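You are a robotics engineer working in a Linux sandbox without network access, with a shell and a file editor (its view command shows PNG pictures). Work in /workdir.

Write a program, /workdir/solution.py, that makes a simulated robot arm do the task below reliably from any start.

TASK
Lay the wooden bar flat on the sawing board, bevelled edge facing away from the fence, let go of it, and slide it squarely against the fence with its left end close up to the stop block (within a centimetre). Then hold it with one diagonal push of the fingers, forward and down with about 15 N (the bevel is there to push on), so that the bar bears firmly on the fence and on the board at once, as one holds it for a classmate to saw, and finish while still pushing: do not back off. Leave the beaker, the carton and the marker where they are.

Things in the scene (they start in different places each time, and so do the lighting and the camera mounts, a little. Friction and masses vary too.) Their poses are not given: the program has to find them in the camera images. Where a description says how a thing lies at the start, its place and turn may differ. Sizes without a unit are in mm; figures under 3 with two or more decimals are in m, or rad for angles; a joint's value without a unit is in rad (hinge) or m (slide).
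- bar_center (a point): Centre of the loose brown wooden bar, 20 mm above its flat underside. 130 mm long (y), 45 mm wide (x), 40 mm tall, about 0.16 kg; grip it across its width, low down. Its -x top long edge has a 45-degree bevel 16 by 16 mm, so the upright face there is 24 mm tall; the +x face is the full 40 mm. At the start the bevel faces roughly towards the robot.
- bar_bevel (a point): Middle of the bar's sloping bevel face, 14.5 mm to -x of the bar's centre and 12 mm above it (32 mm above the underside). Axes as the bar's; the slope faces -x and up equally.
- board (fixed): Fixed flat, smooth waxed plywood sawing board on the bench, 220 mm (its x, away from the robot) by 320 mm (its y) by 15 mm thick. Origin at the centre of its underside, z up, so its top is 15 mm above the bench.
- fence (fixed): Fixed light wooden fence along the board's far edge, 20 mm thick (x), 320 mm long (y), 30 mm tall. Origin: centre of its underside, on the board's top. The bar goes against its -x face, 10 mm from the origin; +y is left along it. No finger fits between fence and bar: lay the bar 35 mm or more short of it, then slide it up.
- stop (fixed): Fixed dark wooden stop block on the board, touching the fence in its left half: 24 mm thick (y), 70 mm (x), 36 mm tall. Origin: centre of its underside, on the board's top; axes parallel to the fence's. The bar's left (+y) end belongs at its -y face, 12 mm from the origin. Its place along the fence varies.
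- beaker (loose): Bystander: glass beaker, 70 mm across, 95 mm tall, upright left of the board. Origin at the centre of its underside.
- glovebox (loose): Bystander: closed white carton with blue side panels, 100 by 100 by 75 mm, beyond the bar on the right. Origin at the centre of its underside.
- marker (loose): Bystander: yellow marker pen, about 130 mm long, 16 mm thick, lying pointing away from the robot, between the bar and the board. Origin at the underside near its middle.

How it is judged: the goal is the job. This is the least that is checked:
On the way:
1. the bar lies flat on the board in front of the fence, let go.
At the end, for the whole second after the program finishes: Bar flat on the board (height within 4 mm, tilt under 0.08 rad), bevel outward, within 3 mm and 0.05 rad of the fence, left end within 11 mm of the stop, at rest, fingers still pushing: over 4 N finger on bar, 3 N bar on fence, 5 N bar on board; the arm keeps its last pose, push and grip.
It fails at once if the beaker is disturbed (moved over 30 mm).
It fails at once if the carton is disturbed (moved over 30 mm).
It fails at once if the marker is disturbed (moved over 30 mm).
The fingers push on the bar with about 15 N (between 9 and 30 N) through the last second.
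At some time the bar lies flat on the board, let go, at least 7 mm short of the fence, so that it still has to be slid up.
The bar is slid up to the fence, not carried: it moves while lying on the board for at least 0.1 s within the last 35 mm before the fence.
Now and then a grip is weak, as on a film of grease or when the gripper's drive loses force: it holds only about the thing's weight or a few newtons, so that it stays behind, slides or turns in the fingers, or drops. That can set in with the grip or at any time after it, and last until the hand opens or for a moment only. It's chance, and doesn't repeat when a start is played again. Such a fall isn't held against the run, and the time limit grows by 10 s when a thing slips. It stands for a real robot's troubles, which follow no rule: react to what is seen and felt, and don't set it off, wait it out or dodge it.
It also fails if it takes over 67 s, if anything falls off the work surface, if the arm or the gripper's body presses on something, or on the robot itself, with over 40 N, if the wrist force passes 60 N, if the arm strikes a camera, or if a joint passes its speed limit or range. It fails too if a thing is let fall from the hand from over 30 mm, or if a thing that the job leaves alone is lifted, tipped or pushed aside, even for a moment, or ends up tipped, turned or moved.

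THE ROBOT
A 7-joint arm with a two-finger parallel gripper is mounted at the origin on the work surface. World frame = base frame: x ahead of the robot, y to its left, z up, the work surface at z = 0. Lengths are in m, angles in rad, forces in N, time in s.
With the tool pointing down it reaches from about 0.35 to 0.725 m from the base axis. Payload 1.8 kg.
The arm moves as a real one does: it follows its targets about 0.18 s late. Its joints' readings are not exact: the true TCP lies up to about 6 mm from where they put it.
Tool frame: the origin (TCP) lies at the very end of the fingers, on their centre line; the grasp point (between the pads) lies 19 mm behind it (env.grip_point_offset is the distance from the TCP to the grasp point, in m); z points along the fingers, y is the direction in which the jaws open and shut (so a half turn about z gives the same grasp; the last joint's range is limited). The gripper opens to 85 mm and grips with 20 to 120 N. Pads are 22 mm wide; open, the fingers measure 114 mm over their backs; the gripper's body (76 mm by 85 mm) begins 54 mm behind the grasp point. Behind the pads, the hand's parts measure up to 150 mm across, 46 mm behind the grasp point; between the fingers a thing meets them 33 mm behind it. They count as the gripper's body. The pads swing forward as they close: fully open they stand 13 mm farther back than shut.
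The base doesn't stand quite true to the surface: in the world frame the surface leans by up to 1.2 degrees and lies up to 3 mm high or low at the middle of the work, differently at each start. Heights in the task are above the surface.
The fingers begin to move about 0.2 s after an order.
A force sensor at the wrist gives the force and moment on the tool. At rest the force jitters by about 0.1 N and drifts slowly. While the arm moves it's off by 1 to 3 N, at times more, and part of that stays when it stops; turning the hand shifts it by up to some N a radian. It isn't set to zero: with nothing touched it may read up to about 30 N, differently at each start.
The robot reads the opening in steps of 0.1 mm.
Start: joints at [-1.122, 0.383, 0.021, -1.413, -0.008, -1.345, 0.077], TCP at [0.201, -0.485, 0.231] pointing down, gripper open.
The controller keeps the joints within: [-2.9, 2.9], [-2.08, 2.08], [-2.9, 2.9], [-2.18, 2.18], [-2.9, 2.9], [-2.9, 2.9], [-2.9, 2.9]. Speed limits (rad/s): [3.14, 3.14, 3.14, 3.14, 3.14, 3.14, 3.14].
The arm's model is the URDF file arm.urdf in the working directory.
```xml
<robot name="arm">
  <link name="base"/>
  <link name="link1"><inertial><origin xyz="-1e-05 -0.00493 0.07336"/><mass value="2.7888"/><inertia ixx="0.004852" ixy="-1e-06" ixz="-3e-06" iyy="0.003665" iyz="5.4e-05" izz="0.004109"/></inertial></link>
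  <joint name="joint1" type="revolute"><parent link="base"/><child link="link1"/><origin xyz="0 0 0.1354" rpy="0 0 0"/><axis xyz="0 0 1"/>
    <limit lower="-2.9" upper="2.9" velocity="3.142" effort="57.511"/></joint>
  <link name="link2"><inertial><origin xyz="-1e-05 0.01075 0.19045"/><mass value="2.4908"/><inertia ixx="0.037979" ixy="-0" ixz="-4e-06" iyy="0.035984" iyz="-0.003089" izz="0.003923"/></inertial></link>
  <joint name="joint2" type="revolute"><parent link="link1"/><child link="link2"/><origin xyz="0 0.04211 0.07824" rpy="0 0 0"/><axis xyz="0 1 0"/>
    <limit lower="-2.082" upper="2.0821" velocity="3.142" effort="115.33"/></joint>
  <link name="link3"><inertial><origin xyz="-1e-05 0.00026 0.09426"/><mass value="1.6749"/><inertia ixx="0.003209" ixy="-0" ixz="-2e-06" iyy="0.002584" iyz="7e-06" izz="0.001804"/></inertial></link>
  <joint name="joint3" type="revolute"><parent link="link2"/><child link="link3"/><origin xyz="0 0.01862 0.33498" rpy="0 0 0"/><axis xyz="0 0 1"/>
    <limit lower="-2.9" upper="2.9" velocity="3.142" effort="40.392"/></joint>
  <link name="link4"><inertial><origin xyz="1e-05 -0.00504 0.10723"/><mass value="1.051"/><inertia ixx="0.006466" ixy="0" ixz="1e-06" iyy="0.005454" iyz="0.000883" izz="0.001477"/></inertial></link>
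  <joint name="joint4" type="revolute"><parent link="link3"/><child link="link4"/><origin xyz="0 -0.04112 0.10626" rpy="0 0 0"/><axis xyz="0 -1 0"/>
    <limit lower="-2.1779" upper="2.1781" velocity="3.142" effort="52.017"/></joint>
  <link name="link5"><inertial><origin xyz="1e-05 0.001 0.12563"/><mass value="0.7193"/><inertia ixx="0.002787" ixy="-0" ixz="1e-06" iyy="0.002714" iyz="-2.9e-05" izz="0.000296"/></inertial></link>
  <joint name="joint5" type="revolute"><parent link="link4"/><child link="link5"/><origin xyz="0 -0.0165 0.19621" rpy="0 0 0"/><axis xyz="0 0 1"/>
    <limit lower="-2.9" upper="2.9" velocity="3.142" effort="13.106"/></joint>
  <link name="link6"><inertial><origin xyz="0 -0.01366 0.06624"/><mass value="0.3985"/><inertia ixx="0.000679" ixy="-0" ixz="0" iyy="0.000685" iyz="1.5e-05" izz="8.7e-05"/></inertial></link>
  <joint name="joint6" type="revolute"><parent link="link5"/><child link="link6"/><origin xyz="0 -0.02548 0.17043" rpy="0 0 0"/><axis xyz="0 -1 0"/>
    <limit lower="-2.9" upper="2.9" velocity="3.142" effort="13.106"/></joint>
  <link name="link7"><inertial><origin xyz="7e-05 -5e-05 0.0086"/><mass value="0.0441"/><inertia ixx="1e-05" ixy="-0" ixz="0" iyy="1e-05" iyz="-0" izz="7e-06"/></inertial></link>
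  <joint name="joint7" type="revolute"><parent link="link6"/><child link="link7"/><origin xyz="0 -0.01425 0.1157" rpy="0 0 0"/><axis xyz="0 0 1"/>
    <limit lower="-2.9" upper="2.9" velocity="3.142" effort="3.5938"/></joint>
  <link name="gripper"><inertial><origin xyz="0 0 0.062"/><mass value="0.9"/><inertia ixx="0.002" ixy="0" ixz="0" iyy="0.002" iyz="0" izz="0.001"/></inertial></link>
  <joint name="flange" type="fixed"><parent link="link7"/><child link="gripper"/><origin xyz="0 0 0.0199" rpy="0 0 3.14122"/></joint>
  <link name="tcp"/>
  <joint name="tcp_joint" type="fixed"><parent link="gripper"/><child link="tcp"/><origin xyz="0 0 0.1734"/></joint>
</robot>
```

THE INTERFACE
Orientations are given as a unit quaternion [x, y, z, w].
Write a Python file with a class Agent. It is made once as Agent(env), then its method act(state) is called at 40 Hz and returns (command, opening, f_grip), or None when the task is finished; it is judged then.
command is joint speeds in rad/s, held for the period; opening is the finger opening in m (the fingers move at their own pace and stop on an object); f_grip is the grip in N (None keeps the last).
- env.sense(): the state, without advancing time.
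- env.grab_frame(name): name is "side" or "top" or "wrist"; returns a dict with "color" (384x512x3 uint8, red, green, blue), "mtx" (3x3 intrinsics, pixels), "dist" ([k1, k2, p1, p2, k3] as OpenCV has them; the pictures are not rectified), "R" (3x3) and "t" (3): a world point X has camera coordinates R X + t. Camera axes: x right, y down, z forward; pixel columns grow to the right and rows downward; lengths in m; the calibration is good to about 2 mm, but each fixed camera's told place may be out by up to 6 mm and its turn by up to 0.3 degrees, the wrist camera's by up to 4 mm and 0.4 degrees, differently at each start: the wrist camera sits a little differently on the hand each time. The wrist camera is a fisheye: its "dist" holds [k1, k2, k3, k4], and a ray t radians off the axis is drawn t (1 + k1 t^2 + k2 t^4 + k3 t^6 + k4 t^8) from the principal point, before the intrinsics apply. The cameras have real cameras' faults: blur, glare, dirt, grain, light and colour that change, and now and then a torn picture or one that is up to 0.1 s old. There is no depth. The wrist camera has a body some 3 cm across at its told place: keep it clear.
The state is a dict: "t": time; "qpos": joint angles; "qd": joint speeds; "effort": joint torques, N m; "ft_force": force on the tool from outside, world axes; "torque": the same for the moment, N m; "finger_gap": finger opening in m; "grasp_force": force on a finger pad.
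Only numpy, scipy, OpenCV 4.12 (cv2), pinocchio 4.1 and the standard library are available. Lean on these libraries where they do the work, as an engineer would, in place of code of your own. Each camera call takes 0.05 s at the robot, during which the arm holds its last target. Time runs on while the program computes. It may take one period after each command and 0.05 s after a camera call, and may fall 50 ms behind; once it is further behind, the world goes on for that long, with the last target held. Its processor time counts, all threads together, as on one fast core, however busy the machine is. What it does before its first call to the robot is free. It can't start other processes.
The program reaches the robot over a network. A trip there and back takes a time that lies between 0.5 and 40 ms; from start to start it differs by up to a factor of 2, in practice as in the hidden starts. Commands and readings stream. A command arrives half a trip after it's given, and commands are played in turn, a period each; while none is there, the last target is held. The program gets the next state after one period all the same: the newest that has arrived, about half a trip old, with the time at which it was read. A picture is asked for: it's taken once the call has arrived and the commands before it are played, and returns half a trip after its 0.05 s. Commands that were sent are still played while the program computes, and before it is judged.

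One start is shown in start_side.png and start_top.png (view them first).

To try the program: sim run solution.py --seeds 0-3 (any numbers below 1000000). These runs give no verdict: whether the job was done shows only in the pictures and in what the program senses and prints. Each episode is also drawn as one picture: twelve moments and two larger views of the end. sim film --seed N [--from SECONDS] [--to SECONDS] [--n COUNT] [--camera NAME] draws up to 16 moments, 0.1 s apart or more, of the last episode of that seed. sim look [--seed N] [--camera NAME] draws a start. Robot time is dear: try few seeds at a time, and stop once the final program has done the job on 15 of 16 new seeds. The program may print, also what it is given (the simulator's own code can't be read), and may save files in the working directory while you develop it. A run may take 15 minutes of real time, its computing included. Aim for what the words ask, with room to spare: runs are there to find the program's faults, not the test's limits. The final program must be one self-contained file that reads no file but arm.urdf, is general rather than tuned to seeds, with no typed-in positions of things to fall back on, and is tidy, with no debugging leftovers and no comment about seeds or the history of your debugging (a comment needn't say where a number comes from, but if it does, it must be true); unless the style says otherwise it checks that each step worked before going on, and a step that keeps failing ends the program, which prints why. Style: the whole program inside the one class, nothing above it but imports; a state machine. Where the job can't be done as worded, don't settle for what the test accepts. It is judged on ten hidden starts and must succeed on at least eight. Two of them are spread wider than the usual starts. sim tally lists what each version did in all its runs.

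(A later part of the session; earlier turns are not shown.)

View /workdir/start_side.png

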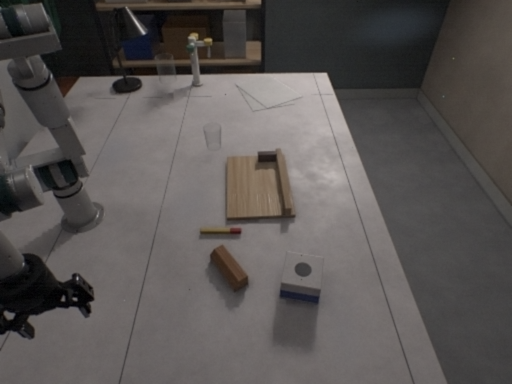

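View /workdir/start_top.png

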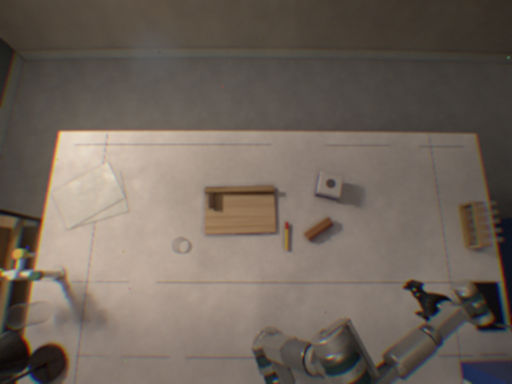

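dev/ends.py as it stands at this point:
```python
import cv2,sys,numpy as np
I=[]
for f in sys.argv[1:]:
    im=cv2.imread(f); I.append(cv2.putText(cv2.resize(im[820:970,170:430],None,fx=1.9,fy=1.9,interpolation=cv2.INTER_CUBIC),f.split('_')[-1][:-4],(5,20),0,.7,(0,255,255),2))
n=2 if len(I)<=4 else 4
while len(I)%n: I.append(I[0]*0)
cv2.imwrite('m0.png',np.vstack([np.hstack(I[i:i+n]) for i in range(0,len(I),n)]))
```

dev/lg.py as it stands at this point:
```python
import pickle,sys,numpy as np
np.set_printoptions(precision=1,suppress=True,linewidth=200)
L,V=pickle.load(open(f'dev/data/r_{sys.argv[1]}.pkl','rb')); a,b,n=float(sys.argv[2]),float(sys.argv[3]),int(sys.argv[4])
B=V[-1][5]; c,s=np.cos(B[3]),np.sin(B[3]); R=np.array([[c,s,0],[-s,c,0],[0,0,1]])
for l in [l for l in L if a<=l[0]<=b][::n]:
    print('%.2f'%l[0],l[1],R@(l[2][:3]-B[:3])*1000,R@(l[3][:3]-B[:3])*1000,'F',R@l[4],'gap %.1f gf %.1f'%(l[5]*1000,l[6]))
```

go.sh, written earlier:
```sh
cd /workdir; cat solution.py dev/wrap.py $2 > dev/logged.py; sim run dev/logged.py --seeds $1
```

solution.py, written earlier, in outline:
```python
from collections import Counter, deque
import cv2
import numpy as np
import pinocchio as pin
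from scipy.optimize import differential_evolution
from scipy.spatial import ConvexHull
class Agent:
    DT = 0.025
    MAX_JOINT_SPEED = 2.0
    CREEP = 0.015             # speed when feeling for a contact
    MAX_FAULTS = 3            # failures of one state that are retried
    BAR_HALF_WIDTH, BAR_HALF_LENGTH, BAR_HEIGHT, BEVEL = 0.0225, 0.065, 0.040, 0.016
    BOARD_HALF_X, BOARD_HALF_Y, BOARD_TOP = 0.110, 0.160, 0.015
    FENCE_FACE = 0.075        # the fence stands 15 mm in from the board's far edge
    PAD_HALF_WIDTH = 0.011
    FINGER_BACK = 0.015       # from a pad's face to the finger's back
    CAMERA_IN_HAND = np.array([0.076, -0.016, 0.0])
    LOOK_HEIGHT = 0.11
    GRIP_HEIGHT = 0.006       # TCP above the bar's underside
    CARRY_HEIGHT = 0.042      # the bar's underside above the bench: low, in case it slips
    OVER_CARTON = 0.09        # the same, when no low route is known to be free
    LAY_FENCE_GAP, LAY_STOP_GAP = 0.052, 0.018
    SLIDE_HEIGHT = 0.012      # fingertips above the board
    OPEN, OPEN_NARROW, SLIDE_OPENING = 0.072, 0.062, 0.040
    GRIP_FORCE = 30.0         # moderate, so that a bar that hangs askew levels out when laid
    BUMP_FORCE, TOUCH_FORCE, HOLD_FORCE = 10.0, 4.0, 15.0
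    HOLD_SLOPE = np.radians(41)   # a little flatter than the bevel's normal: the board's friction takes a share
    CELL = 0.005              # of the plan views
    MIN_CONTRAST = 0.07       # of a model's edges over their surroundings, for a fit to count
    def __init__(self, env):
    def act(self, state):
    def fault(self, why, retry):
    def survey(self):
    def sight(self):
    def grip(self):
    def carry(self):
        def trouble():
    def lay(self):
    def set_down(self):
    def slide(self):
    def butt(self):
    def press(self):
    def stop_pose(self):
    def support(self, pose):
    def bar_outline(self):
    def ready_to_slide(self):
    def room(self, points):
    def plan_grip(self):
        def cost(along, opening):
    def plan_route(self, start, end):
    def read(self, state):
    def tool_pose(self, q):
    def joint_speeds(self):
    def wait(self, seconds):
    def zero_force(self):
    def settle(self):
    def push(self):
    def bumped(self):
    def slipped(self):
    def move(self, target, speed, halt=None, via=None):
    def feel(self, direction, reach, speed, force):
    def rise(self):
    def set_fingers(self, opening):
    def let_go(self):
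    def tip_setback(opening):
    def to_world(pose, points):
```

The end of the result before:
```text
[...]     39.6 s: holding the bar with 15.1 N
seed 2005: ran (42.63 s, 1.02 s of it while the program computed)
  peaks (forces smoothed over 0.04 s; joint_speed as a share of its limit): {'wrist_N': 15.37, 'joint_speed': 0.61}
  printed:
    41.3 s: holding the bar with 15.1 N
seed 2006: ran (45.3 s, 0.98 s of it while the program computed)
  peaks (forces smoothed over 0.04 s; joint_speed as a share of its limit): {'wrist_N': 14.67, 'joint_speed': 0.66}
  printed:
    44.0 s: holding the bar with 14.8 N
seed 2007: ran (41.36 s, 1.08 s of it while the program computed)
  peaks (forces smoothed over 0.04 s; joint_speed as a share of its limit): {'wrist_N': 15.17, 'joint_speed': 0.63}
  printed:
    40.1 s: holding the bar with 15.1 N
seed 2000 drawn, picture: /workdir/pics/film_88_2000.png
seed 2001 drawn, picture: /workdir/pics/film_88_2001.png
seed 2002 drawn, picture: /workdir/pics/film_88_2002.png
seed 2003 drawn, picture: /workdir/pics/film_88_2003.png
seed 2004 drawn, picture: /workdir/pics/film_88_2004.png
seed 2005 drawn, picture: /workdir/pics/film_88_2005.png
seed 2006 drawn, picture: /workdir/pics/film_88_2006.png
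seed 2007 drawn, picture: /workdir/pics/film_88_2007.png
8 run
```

```bash
cd /workdir; sim run solution.py --seeds 2008-2015 | grep -v drawn; python dev/ends.py pics/film_*_20??.png; python - <<'E'
import cv2,glob,numpy as np
I=[]
for f in sorted(glob.glob('pics/film_*_20??.png'),key=lambda f:f[-8:]):
    im=cv2.imread(f); A=im[0:225,0:300][50:215,90:230].astype(float); B=im[450:675,900:1200][50:215,90:230].astype(float)
    I.append(cv2.putText(cv2.resize(np.clip(np.hstack([A,B,128+3*(B-A)]),0,255).astype(np.uint8),None,fx=1.45,fy=1.45,interpolation=cv2.INTER_CUBIC),f[-8:-4],(3,14),0,.5,(0,255,255)))
I+= [I[0]*0]*2
cv2.imwrite('m1.png',np.vstack([np.hstack(I[i:i+3]) for i in range(0,18,3)]))
E
```

View /workdir/m0.png

View /workdir/m1.png

```text
seed 2008: ran (41.73 s, 1.0 s of it while the program computed)
  peaks (forces smoothed over 0.04 s; joint_speed as a share of its limit): {'wrist_N': 15.22, 'joint_speed': 0.59}
  printed:
    40.4 s: holding the bar with 15.1 N
seed 2009: ran (42.13 s, 1.02 s of it while the program computed)
  peaks (forces smoothed over 0.04 s; joint_speed as a share of its limit): {'wrist_N': 14.91, 'joint_speed': 0.58}
  printed:
    40.8 s: holding the bar with 15.0 N
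seed 2010: ran (43.21 s, 0.98 s of it while the program computed)
  peaks (forces smoothed over 0.04 s; joint_speed as a share of its limit): {'wrist_N': 14.79, 'joint_speed': 0.64}
  printed:
    41.9 s: holding the bar with 15.0 N
seed 2011: ran (51.88 s, 1.39 s of it while the program computed)
  peaks (forces smoothed over 0.04 s; joint_speed as a share of its limit): {'wrist_N': 18.79, 'joint_speed': 0.59}
  printed:
    8.3 s, grip: no firm grip on the bar; trying again
    14.8 s, grip: no firm grip on the bar; trying again
    50.6 s: holding the bar with 15.0 N
seed 2012: ran (42.69 s, 1.01 s of it while the program computed)
  peaks (forces smoothed over 0.04 s; joint_speed as a share of its limit): {'wrist_N': 15.14, 'joint_speed': 0.58}
  printed:
    41.4 s: holding the bar with 14.9 N
seed 2013: ran (41.78 s, 1.03 s of it while the program computed)
  peaks (forces smoothed over 0.04 s; joint_speed as a share of its limit): {'wrist_N': 15.5, 'joint_speed': 0.59}
  printed:
    40.5 s: holding the bar with 15.4 N
seed 2014: ran (43.37 s, 1.0 s of it while the program computed)
  peaks (forces smoothed over 0.04 s; joint_speed as a share of its limit): {'wrist_N': 14.71, 'joint_speed': 0.58}
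  printed:
    42.1 s: holding the bar with 15.1 N
seed 2015: ran (43.33 s, 1.04 s of it while the program computed)
  peaks (forces smoothed over 0.04 s; joint_speed as a share of its limit): {'wrist_N': 14.77, 'joint_speed': 0.6}
  printed:
    42.0 s: holding the bar with 15.3 N
8 run
```

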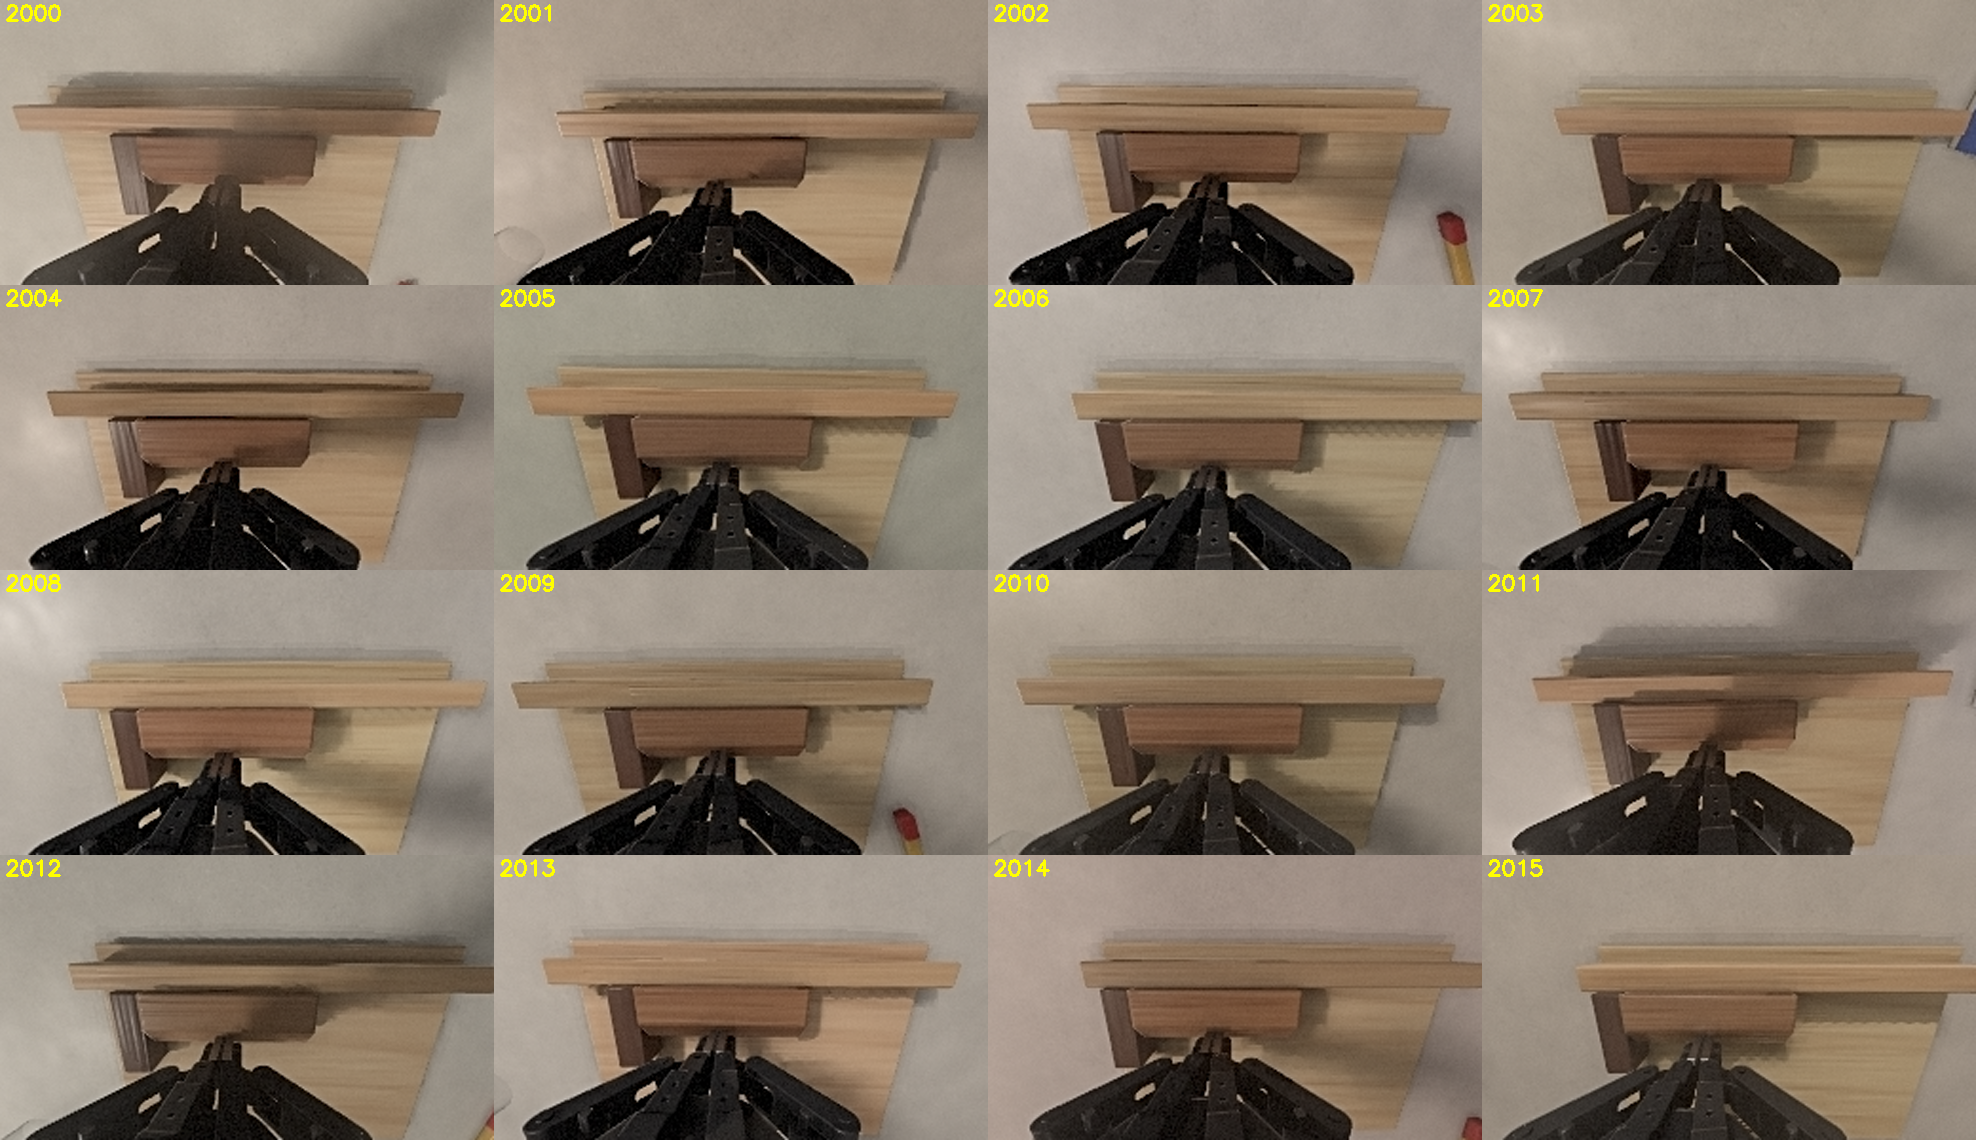

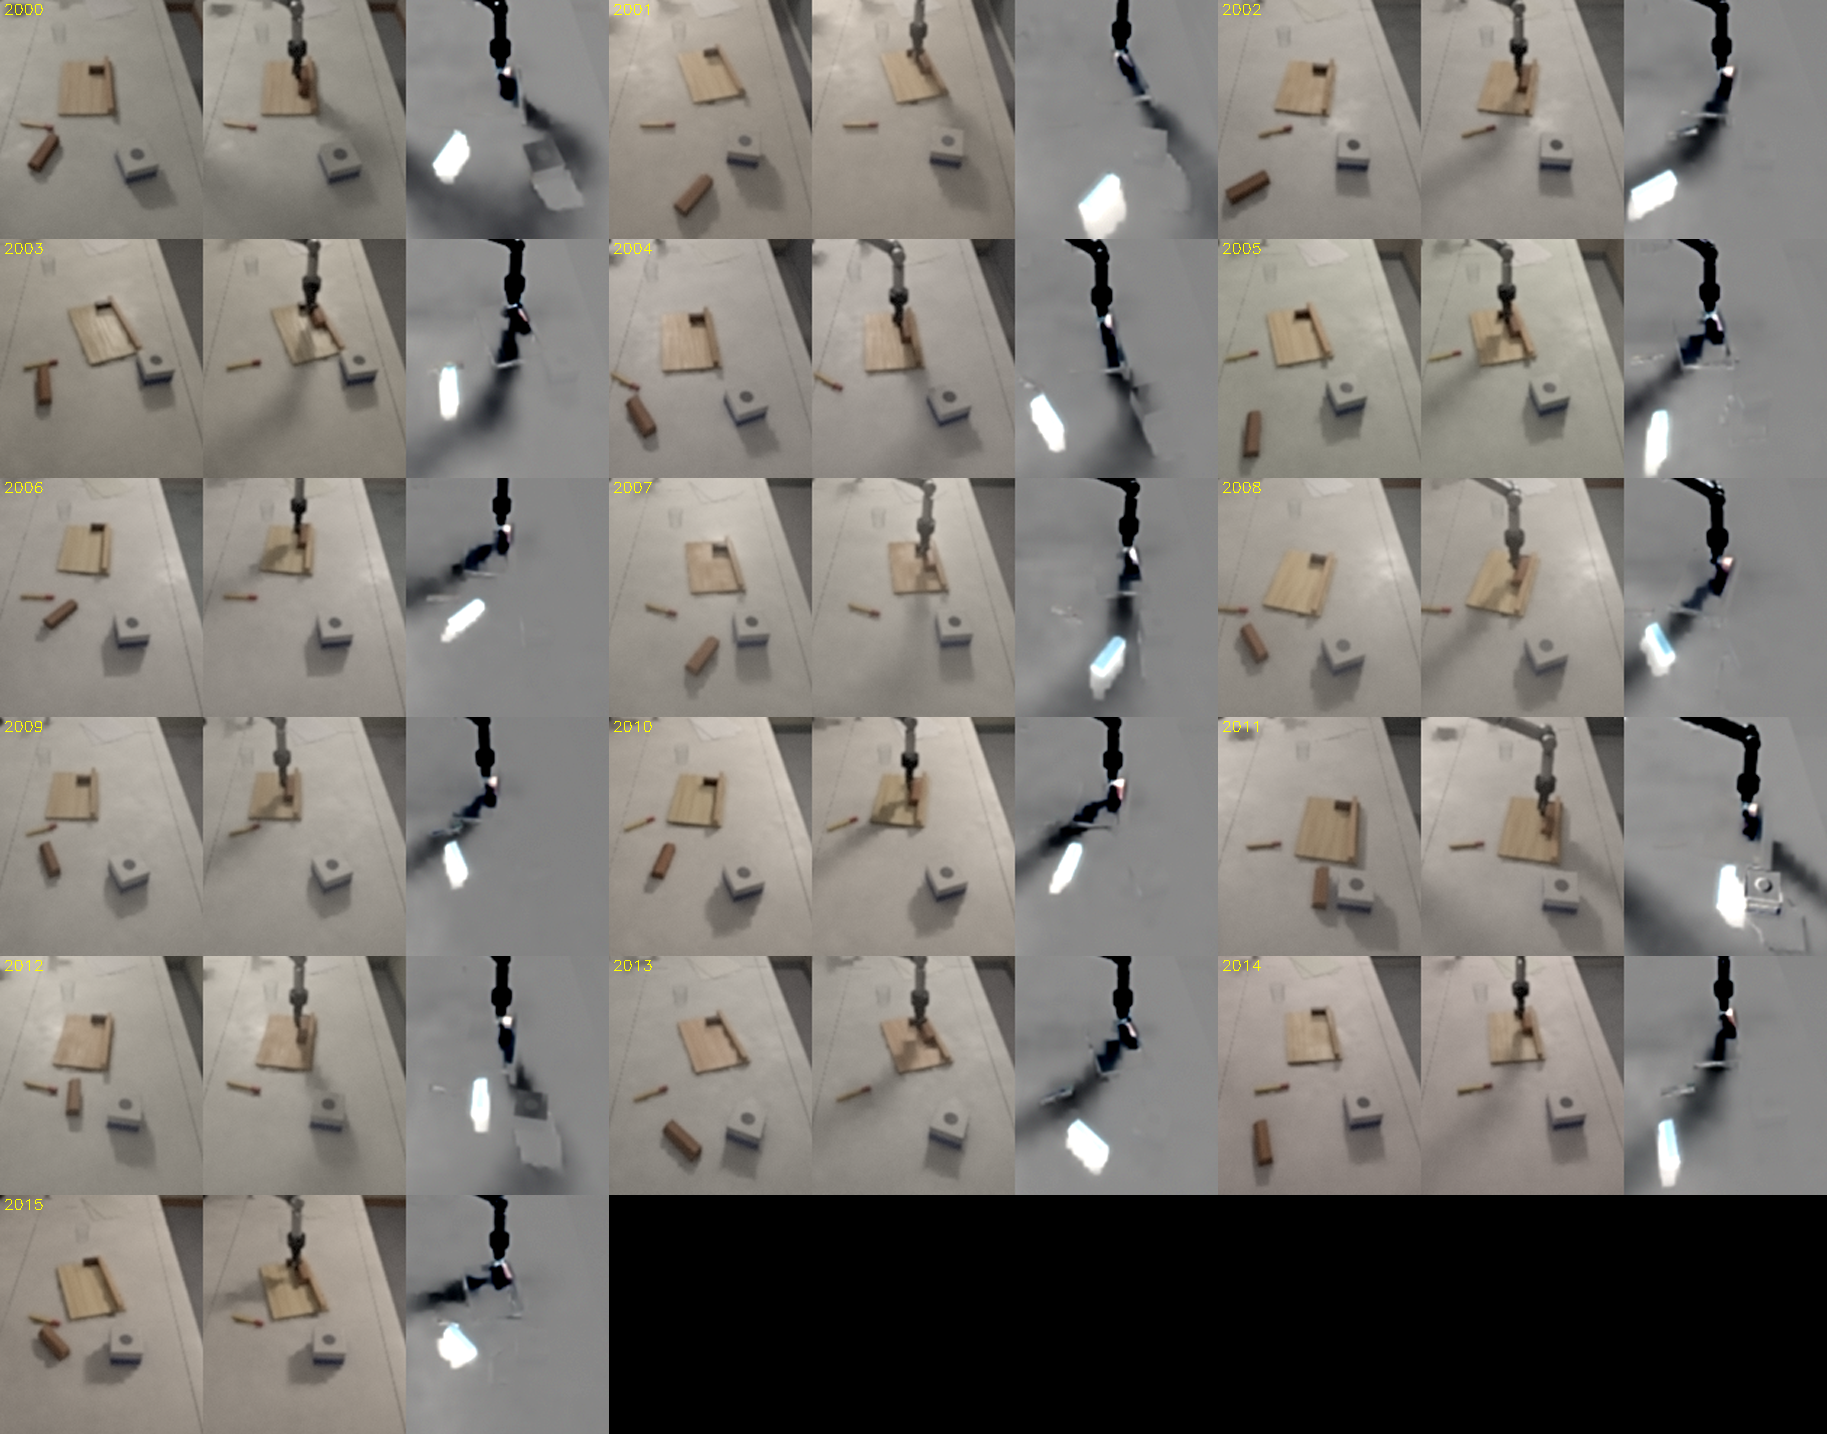

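```bash
cd /workdir; sim film --seed 2011 --from 5 --to 8.5 --n 12 --camera side; sh dev/go.sh 2011 | cut -c1-150 | head -30
```

```text
picture: /workdir/pics/part_1_2011.png
seed 2011: ran (52.3 s, 1.3 s of it while the program computed)
  peaks (forces smoothed over 0.04 s; joint_speed as a share of its limit): {'wrist_N': 18.74, 'joint_speed': 0.58}
  printed:
      > 0.0 survey bar None board None None gap 85.3
      > 0.1 sight bar [600.6, -289.7, -3.4, -3.3] board [632.7, -17.5, -0.0, -7.1] 0.09 gap 85.3
          find_bar [595.9, -293.7, -16.7, -3.4] 0.24 prior [600.6, -289.7, -3.4, -3.3]
      > 3.2 grip bar [595.9, -293.7, 0.0, -3.4] board [632.7, -17.5, -0.0, -7.1] 0.09 gap 72.0
          feel 6.8 [ 0  0 -1] True world z 14.3 board [   1.  -283.3   14.3]
    8.2 s, grip: no firm grip on the bar; trying again
      > 8.2 sight bar [595.9, -293.7, 0.0, -3.4] board [632.7, -17.5, -0.0, -7.1] 0.09 gap 62.0
          find_bar [594.1, -292.7, -13.3, -3.3] 0.23 prior [595.9, -293.7, 0.0, -3.4]
      > 9.7 grip bar [594.1, -292.7, 0.0, -3.3] board [632.7, -17.5, -0.0, -7.1] 0.09 gap 72.0
          feel 13.3 [ 0  0 -1] True world z 11.5 board [  -1.2 -280.4   11.5]
    14.7 s, grip: no firm grip on the bar; trying again
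      > 14.7 sight bar [594.1, -292.7, 0.0, -3.3] board [632.7, -17.5, -0.0, -7.1] 0.09 gap 62.0
          find_bar [593.3, -294.3, -13.3, -3.7] 0.23 prior [594.1, -292.7, 0.0, -3.3]
      > 16.2 grip bar [593.3, -294.3, 0.0, -3.7] board [632.7, -17.5, -0.0, -7.1] 0.09 gap 72.0
          feel 19.9 [ 0  0 -1] False world z 5.2 board [  -5.1 -280.6    5.2]
      > 20.4 carry bar [594.0, -295.9, -0.8, -4.0] board [632.7, -17.5, -0.0, -7.1] 0.09 gap 44.5
      > 24.9 lay bar [636.6, -10.2, 41.5, -7.4] board [632.7, -17.5, -0.0, -7.1] 0.09 gap 44.5
          feel 27.4 [ 0  0 -1] True world z 22.7 board [ 3.5  8.  22.7]
      > 27.8 sight bar [636.6, -10.2, 15.0, -7.4] board [632.7, -17.5, -0.0, -7.1] 0.09 gap 62.0
          find_bar [637.9, -6.4, 3.7, -7.4] 0.23 prior [636.6, -10.2, 15.0, -7.4]
      > 29.4 slide bar [637.9, -6.4, 15.0, -7.4] board [629.6, -15.7, -0.0, -7.4] 0.09 gap 72.0
          feel 35.0 [ 0  0 -1] True world z 8.8 board [-44.5  10.5   8.8]
          feel 38.5 [ 1.  -0.1  0. ] True world z 24.2 board [20.9  9.9 27.5]
      > 39.0 butt bar [684.9, -12.5, 11.7, -7.4] board [629.6, -15.7, -3.3, -7.4] 0.09 gap 40.0
          feel 43.1 [0.1 1.  0. ] True world z 30.4 board [ 51.7 -53.8  33.6]
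      > 43.8 press bar [687.0, 3.3, 11.7, -7.4] board [629.6, -15.7, -3.3, -7.4] 0.09 gap 0.0
          feel 48.5 [ 0.7 -0.1 -0.7] True world z 40.7 board [32.2 27.  44. ]
```

View /workdir/pics/part_1_2011.png

```bash
cd /workdir; f=$(ls -t dev/data/r_*|head -1); k=${f:11:4}; echo $k; python dev/lg.py $k 5 8.3 4; python - <<E
import sys,pickle,numpy as np; sys.path.insert(0,'.')
from solution import Agent
np.set_printoptions(precision=1,suppress=True)
a=Agent(None)
for k in ['$k','3006','4994','3739','5148']:
    L,V=pickle.load(open(f'dev/data/r_{k}.pkl','rb')); [v[2].update(image=v[2]['image'].astype(np.float32)) for v in V]
    board=V[2][5]; bar=V[2][4]
    taken=(a.clearance(board,.11,.16,a.grid)<.02)|(a.clearance(bar,.0225,.065,a.grid)<.015)
    c,_=a.find_carton([V[0][2],V[1][2]],taken)
    bs,_=a.fit(V[1][2],a.bar_shape,bar,[.01,.01,.003,.1])
    bw,_=a.fit(V[2][2],a.bar_shape,bar,[.015,.015,.01,.1])
    cw,q=a.fit(V[2][2],a.carton_shape,c,[.012,.012,.006,.08])
    ys=np.arange(-.06,.061,.015)
    for n,b,cc in(('side/side',bs,c),('wrist/side',bw,c),('wrist/wrist',bw,cw)):
        print(k,n,'centre line to carton',1000*a.clearance(cc,.05,.05,a.to_world(b,[(0,y,0) for y in ys])),'%.2f'%q)
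E
```

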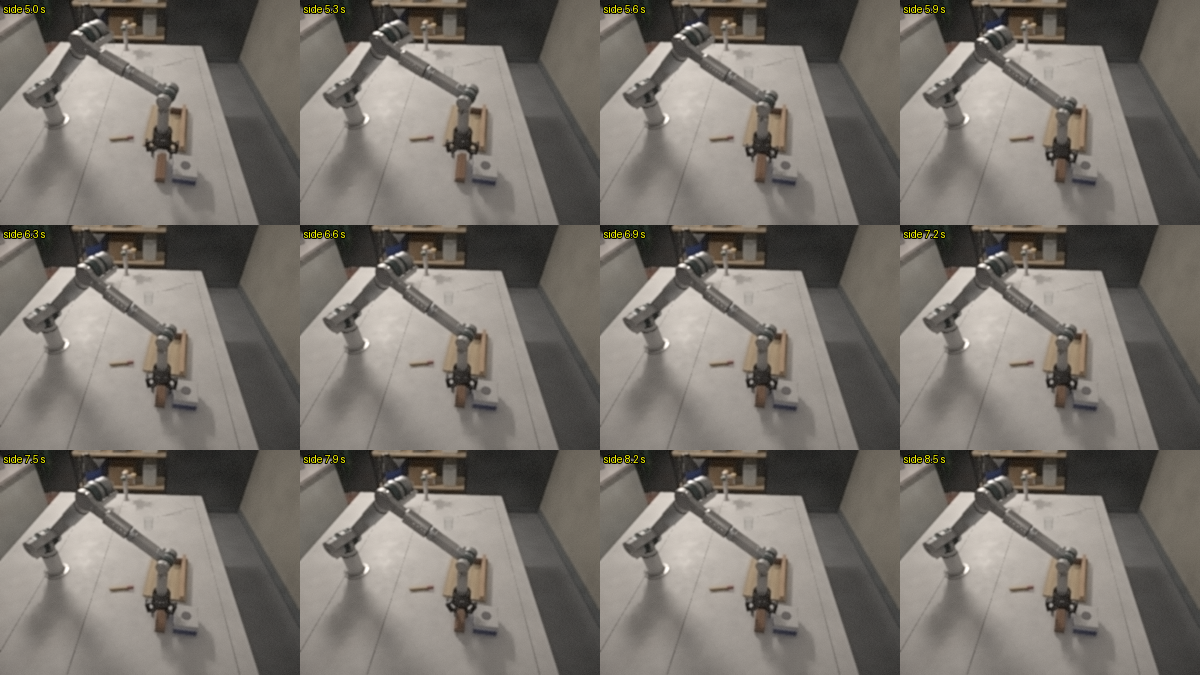

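```text
2547
5.01 grip [   3.4 -279.6   87.5] [   2.5 -274.    80.9] F [-0.5 -0.1  0. ] gap 62.0 gf 0.0
5.11 grip [   3.6 -279.1   85.6] [   2.4 -274.1   74.4] F [-0.6  0.4 -0.1] gap 62.0 gf 0.0
5.21 grip [   4.  -277.8   81.5] [   2.3 -274.3   65.6] F [-0.1 -0.1 -0.5] gap 62.0 gf 0.0
5.31 grip [   3.5 -279.3   75.1] [   2.1 -274.5   55.2] F [ 0.1  0.9 -0.3] gap 62.0 gf 0.0
5.41 grip [   3.2 -279.8   66.4] [   1.9 -274.7   44.1] F [0.8 0.4 0.1] gap 62.0 gf 0.0
5.51 grip [   3.1 -279.9   56.2] [   1.7 -274.9   33.4] F [ 1.3 -0.4  0.6] gap 62.0 gf 0.0
5.61 grip [   2.8 -280.5   45.6] [   1.6 -275.1   24.1] F [ 0.5 -0.1  0.4] gap 62.0 gf 0.0
5.71 grip [   2.6 -280.6   35.4] [   1.5 -275.2   17.1] F [ 0.3 -0.7 -0.2] gap 62.0 gf 0.0
5.81 grip [   2.4 -280.9   26.6] [   1.4 -275.3   12.6] F [-0.3 -0.9 -0.3] gap 62.0 gf 0.0
5.91 grip [   2.2 -281.3   19.9] [   1.4 -275.4   10.7] F [-0.9 -0.4  0.5] gap 62.0 gf 0.0
6.01 grip [   3.5 -283.    18.4] [   1.4 -275.4   10.3] F [ 1.3 -0.1 -7.6] gap 62.0 gf 5.0
6.11 grip [   4.6 -283.7   18.1] [   1.4 -275.4   10.3] F [  2.5  -1.  -11.4] gap 62.0 gf 5.7
6.21 grip [   5.  -283.9   18. ] [   1.4 -275.4   10.3] F [  2.6  -1.4 -12.5] gap 62.0 gf 6.2
6.31 grip [   5.1 -284.    17.9] [   1.4 -275.4   10.3] F [  2.7  -1.4 -12.7] gap 62.0 gf 6.3
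6.41 grip [   5.1 -284.    17.9] [   1.4 -275.4   10.3] F [  2.7  -1.4 -12.6] gap 62.0 gf 6.3
6.51 grip [   5.2 -284.    17.9] [   1.4 -275.4   10.3] F [  2.8  -1.4 -12.7] gap 62.0 gf 6.3
6.61 grip [   5.2 -284.    17.9] [   1.4 -275.4    8.8] F [ 0.1  0.  -0.1] gap 62.0 gf 6.4
6.71 grip [   5.5 -284.2   17.8] [   1.4 -275.4    7.3] F [ 0.2  0.4 -1.2] gap 62.0 gf 7.1
6.81 grip [   6.  -284.6   17.6] [   1.4 -275.4    6.2] F [ 0.9  0.1 -3.5] gap 62.0 gf 8.2
6.91 grip [   6.6 -285.    17.4] [   1.6 -275.5   11.9] F [ 1.1 -0.3 -6. ] gap 62.0 gf 8.8
7.01 grip [   6.6 -285.    17.5] [   2.2 -275.9   20. ] F [ 0.8 -0.4 -5.6] gap 62.0 gf 8.6
7.11 grip [   6.3 -284.9   17.8] [   2.4 -276.1   22.9] F [-1.9  0.8 -0.6] gap 62.0 gf 4.1
7.21 grip [   2.6 -283.    17.3] [   2.4 -276.1   22.9] F [-4.   1.5 10.1] gap 62.0 gf 1.0
7.31 grip [  -1.  -282.8   17.9] [   2.4 -276.1   22.9] F [-3.1  1.2 13.1] gap 62.0 gf 0.0
7.41 grip [  -0.2 -283.    19.9] [   2.4 -276.1   22.9] F [-3.5  1.5 13.1] gap 52.5 gf 0.0
7.51 grip [   3.2 -282.7   22.9] [   2.4 -276.1   22.9] F [-4.5  0.7  8.9] gap 38.4 gf 27.9
7.61 grip [   2.7 -283.3   26.9] [   2.4 -276.1   22.9] F [-1.6 -0.3  3. ] gap 34.9 gf 28.9
7.71 grip [   2.7 -283.4   26.9] [   2.4 -276.1   22.9] F [-1.8  0.   4.8] gap 34.9 gf 28.8
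7.81 grip [   2.7 -283.4   26.9] [   2.4 -276.1   22.9] F [-1.7  0.1  4.8] gap 34.9 gf 28.8
7.91 grip [   2.8 -283.4   26.6] [   2.4 -276.1   22.9] F [-2.   0.6  7. ] gap 37.3 gf 0.0
8.01 grip [   3.5 -283.9   26.7] [   2.4 -276.1   22.9] F [-3.   0.8 13.1] gap 51.8 gf 0.0
8.11 grip [   2.9 -282.7   26.1] [   2.4 -276.1   22.9] F [-2.7  0.4 13.5] gap 61.9 gf 0.0
8.21 grip [   3.1 -282.    25.9] [   2.4 -276.1   22.9] F [-2.7  1.3 13.1] gap 62.0 gf 0.0
2547 side/side centre line to carton [51.3 52.  52.7 53.4 54.1 54.8 55.6 56.4 60. ] 0.07
2547 wrist/side centre line to carton [51.9 52.6 53.8 54.9 56.  57.2 58.3 59.4 62. ] 0.07
2547 wrist/wrist centre line to carton [46.2 47.  47.9 48.8 49.7 50.7 51.6 52.5 55.7] 0.07
3006 side/side centre line to carton [59.5 62.6 65.7 68.8 71.9 75.  78.1 82.3 88.9] 0.07
3006 wrist/side centre line to carton [62.6 65.8 69.  72.2 75.4 78.6 81.7 85.3 90.9] 0.07
3006 wrist/wrist centre line to carton [58.7 61.4 64.1 66.8 69.5 72.2 74.9 79.1 85.7] 0.07
4994 side/side centre line to carton [100.8  93.6  88.4  85.4  83.3  81.1  79.   76.9  74.7] 0.11
4994 wrist/side centre line to carton [108.8  99.9  92.6  87.3  84.4  82.5  80.6  78.8  76.9] 0.11
4994 wrist/wrist centre line to carton [101.4  94.4  89.5  86.6  84.1  81.6  79.1  76.6  74.1] 0.11
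3739 side/side centre line to carton [96.3 91.1 87.  82.9 78.8 74.7 70.6 66.5 62.4] 0.12
3739 wrist/side centre line to carton [96.7 90.9 86.6 82.4 78.1 73.9 69.7 65.4 61.2] 0.12
3739 wrist/wrist centre line to carton [95.4 89.7 85.1 80.5 75.9 71.3 66.7 62.1 57.5] 0.12
5148 side/side centre line to carton [ 76.6  80.6  84.5  88.5  92.4  96.4 100.3 104.8 111.1] 0.09
5148 wrist/side centre line to carton [ 87.6  91.5  95.4  99.3 103.2 107.1 111.  115.  120.3] 0.09
5148 wrist/wrist centre line to carton [ 78.6  82.9  87.3  91.6  96.  100.3 104.7 109.2 115.2] 0.09
```

```bash
cd /workdir; for s in 2000 2001 2002 2003 2004 2005 2006 2007 2008 2009 2010 2011 2012 2013 2014 2015; do sim film --seed $s --n 2 --camera side; done | tee dev/parts.txt | tail -2; python - <<'E'
import cv2
f=open('dev/parts.txt').read().split()[1]; print(cv2.imread(f).shape)
E
sim tally | tail -15
```

```text
picture: /workdir/pics/part_16_2014.png
picture: /workdir/pics/part_17_2015.png
(450, 1200, 3)
version 1, dev/probe0.py: 1 runs, on seeds 0; peak wrist force 0 N, highest fall 0 mm, largest shift of a thing to be left alone 0 mm
version 2, dev/probe1.py: 12 runs, on seeds 0-11; peak wrist force 2 N, highest fall 0 mm, largest shift of a thing to be left alone 0 mm
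version 3, dev/logged.py: 2 runs, on seeds 0-1; peak wrist force 15 N, highest fall 0 mm, largest shift of a thing to be left alone 0 mm
version 4, dev/logged.py: 4 runs, on seeds 2-5; peak wrist force 15 N, highest fall 0 mm, largest shift of a thing to be left alone 0 mm
version 5, dev/logged.py: 8 runs, on seeds 6-13; peak wrist force 16 N, highest fall 0 mm, largest shift of a thing to be left alone 0 mm
version 6, dev/logged.py: 4 runs, on seeds 2-5; peak wrist force 29 N, highest fall 22 mm, largest shift of a thing to be left alone 0 mm
version 7, dev/logged.py: 40 runs, on seeds 100-139; peak wrist force 1 N, highest fall 0 mm, largest shift of a thing to be left alone 0 mm
version 8, dev/logged.py: 6 runs, on seeds 112,115,118,131,135,139; peak wrist force 15 N, highest fall 0 mm, largest shift of a thing to be left alone 0 mm
version 9, dev/logged.py: 3 runs, on seeds 2-4; peak wrist force 16 N, highest fall 19 mm, largest shift of a thing to be left alone 0 mm
version 10, solution.py as it stands: 16 runs, on seeds 2000-2015; peak wrist force 19 N, highest fall 0 mm, largest shift of a thing to be left alone 7 mm
version 11, dev/logged.py: 1 runs, on seeds 2011; peak wrist force 19 N, highest fall 0 mm, largest shift of a thing to be left alone 7 mm
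```

```bash
cd /workdir; python - <<'E'
import cv2,numpy as np
I=[]
for f in open('dev/parts.txt').read().split()[1::2]:
    im=cv2.imread(f).astype(float); A,B=(im[100:400,o+190:o+450] for o in (0,600))
    g=lambda x:(lambda l:l-cv2.GaussianBlur(l,(0,0),4))(np.log(x+10))
    I.append(cv2.putText(np.clip(np.hstack([B,128+350*(g(B)-g(A))]),0,255).astype(np.uint8),f[-8:-4],(3,14),0,.5,(0,255,255)))
cv2.imwrite('m1.png',np.vstack([np.hstack(I[i:i+4]) for i in range(0,16,4)]))
E
awk 'length>120' solution.py | wc -l; grep -n -i -e seed -e pickle -e 'open(' solution.py
```

View /workdir/m1.png

```text
0
```

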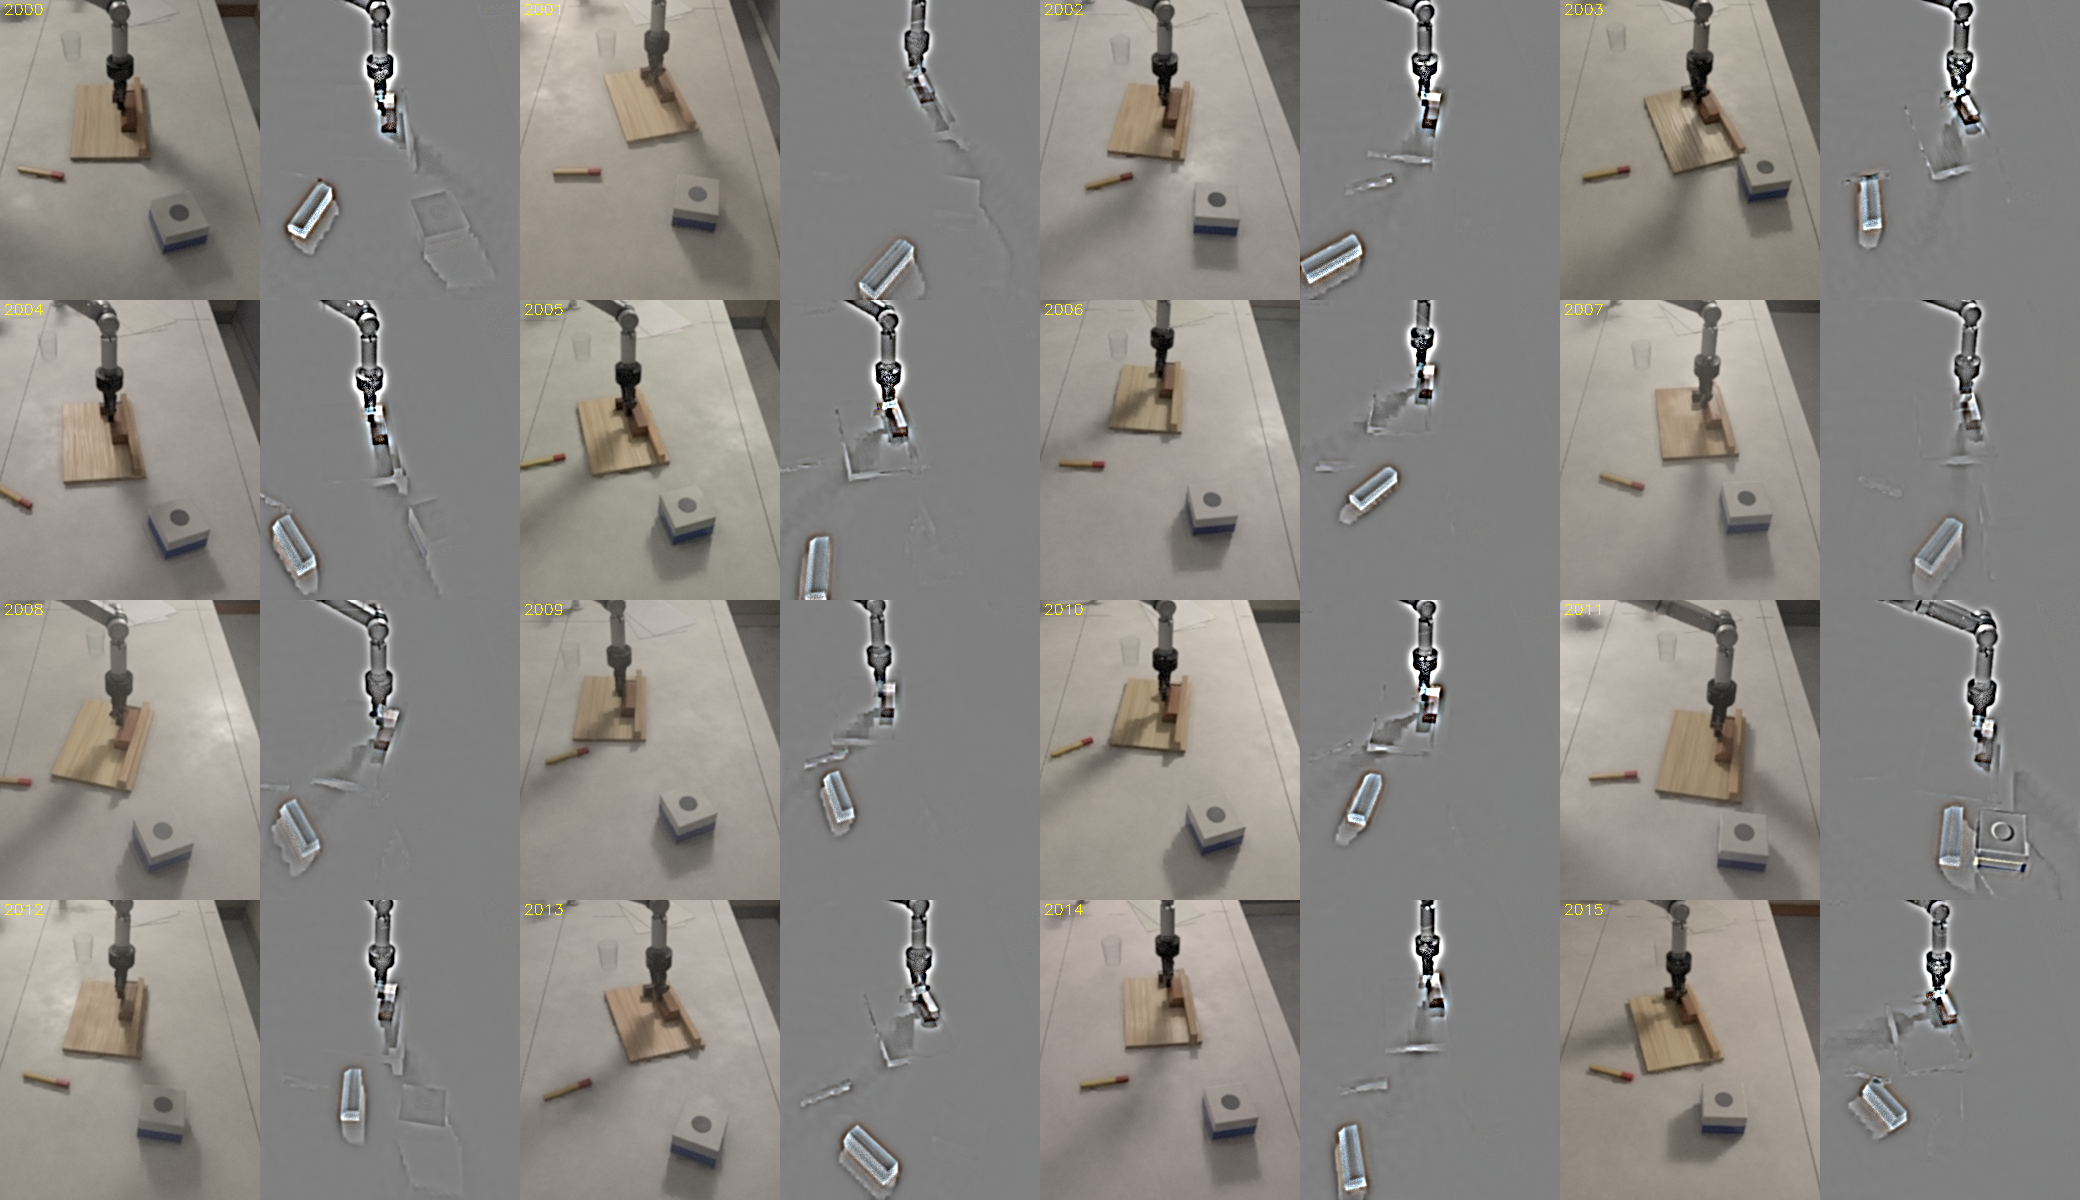

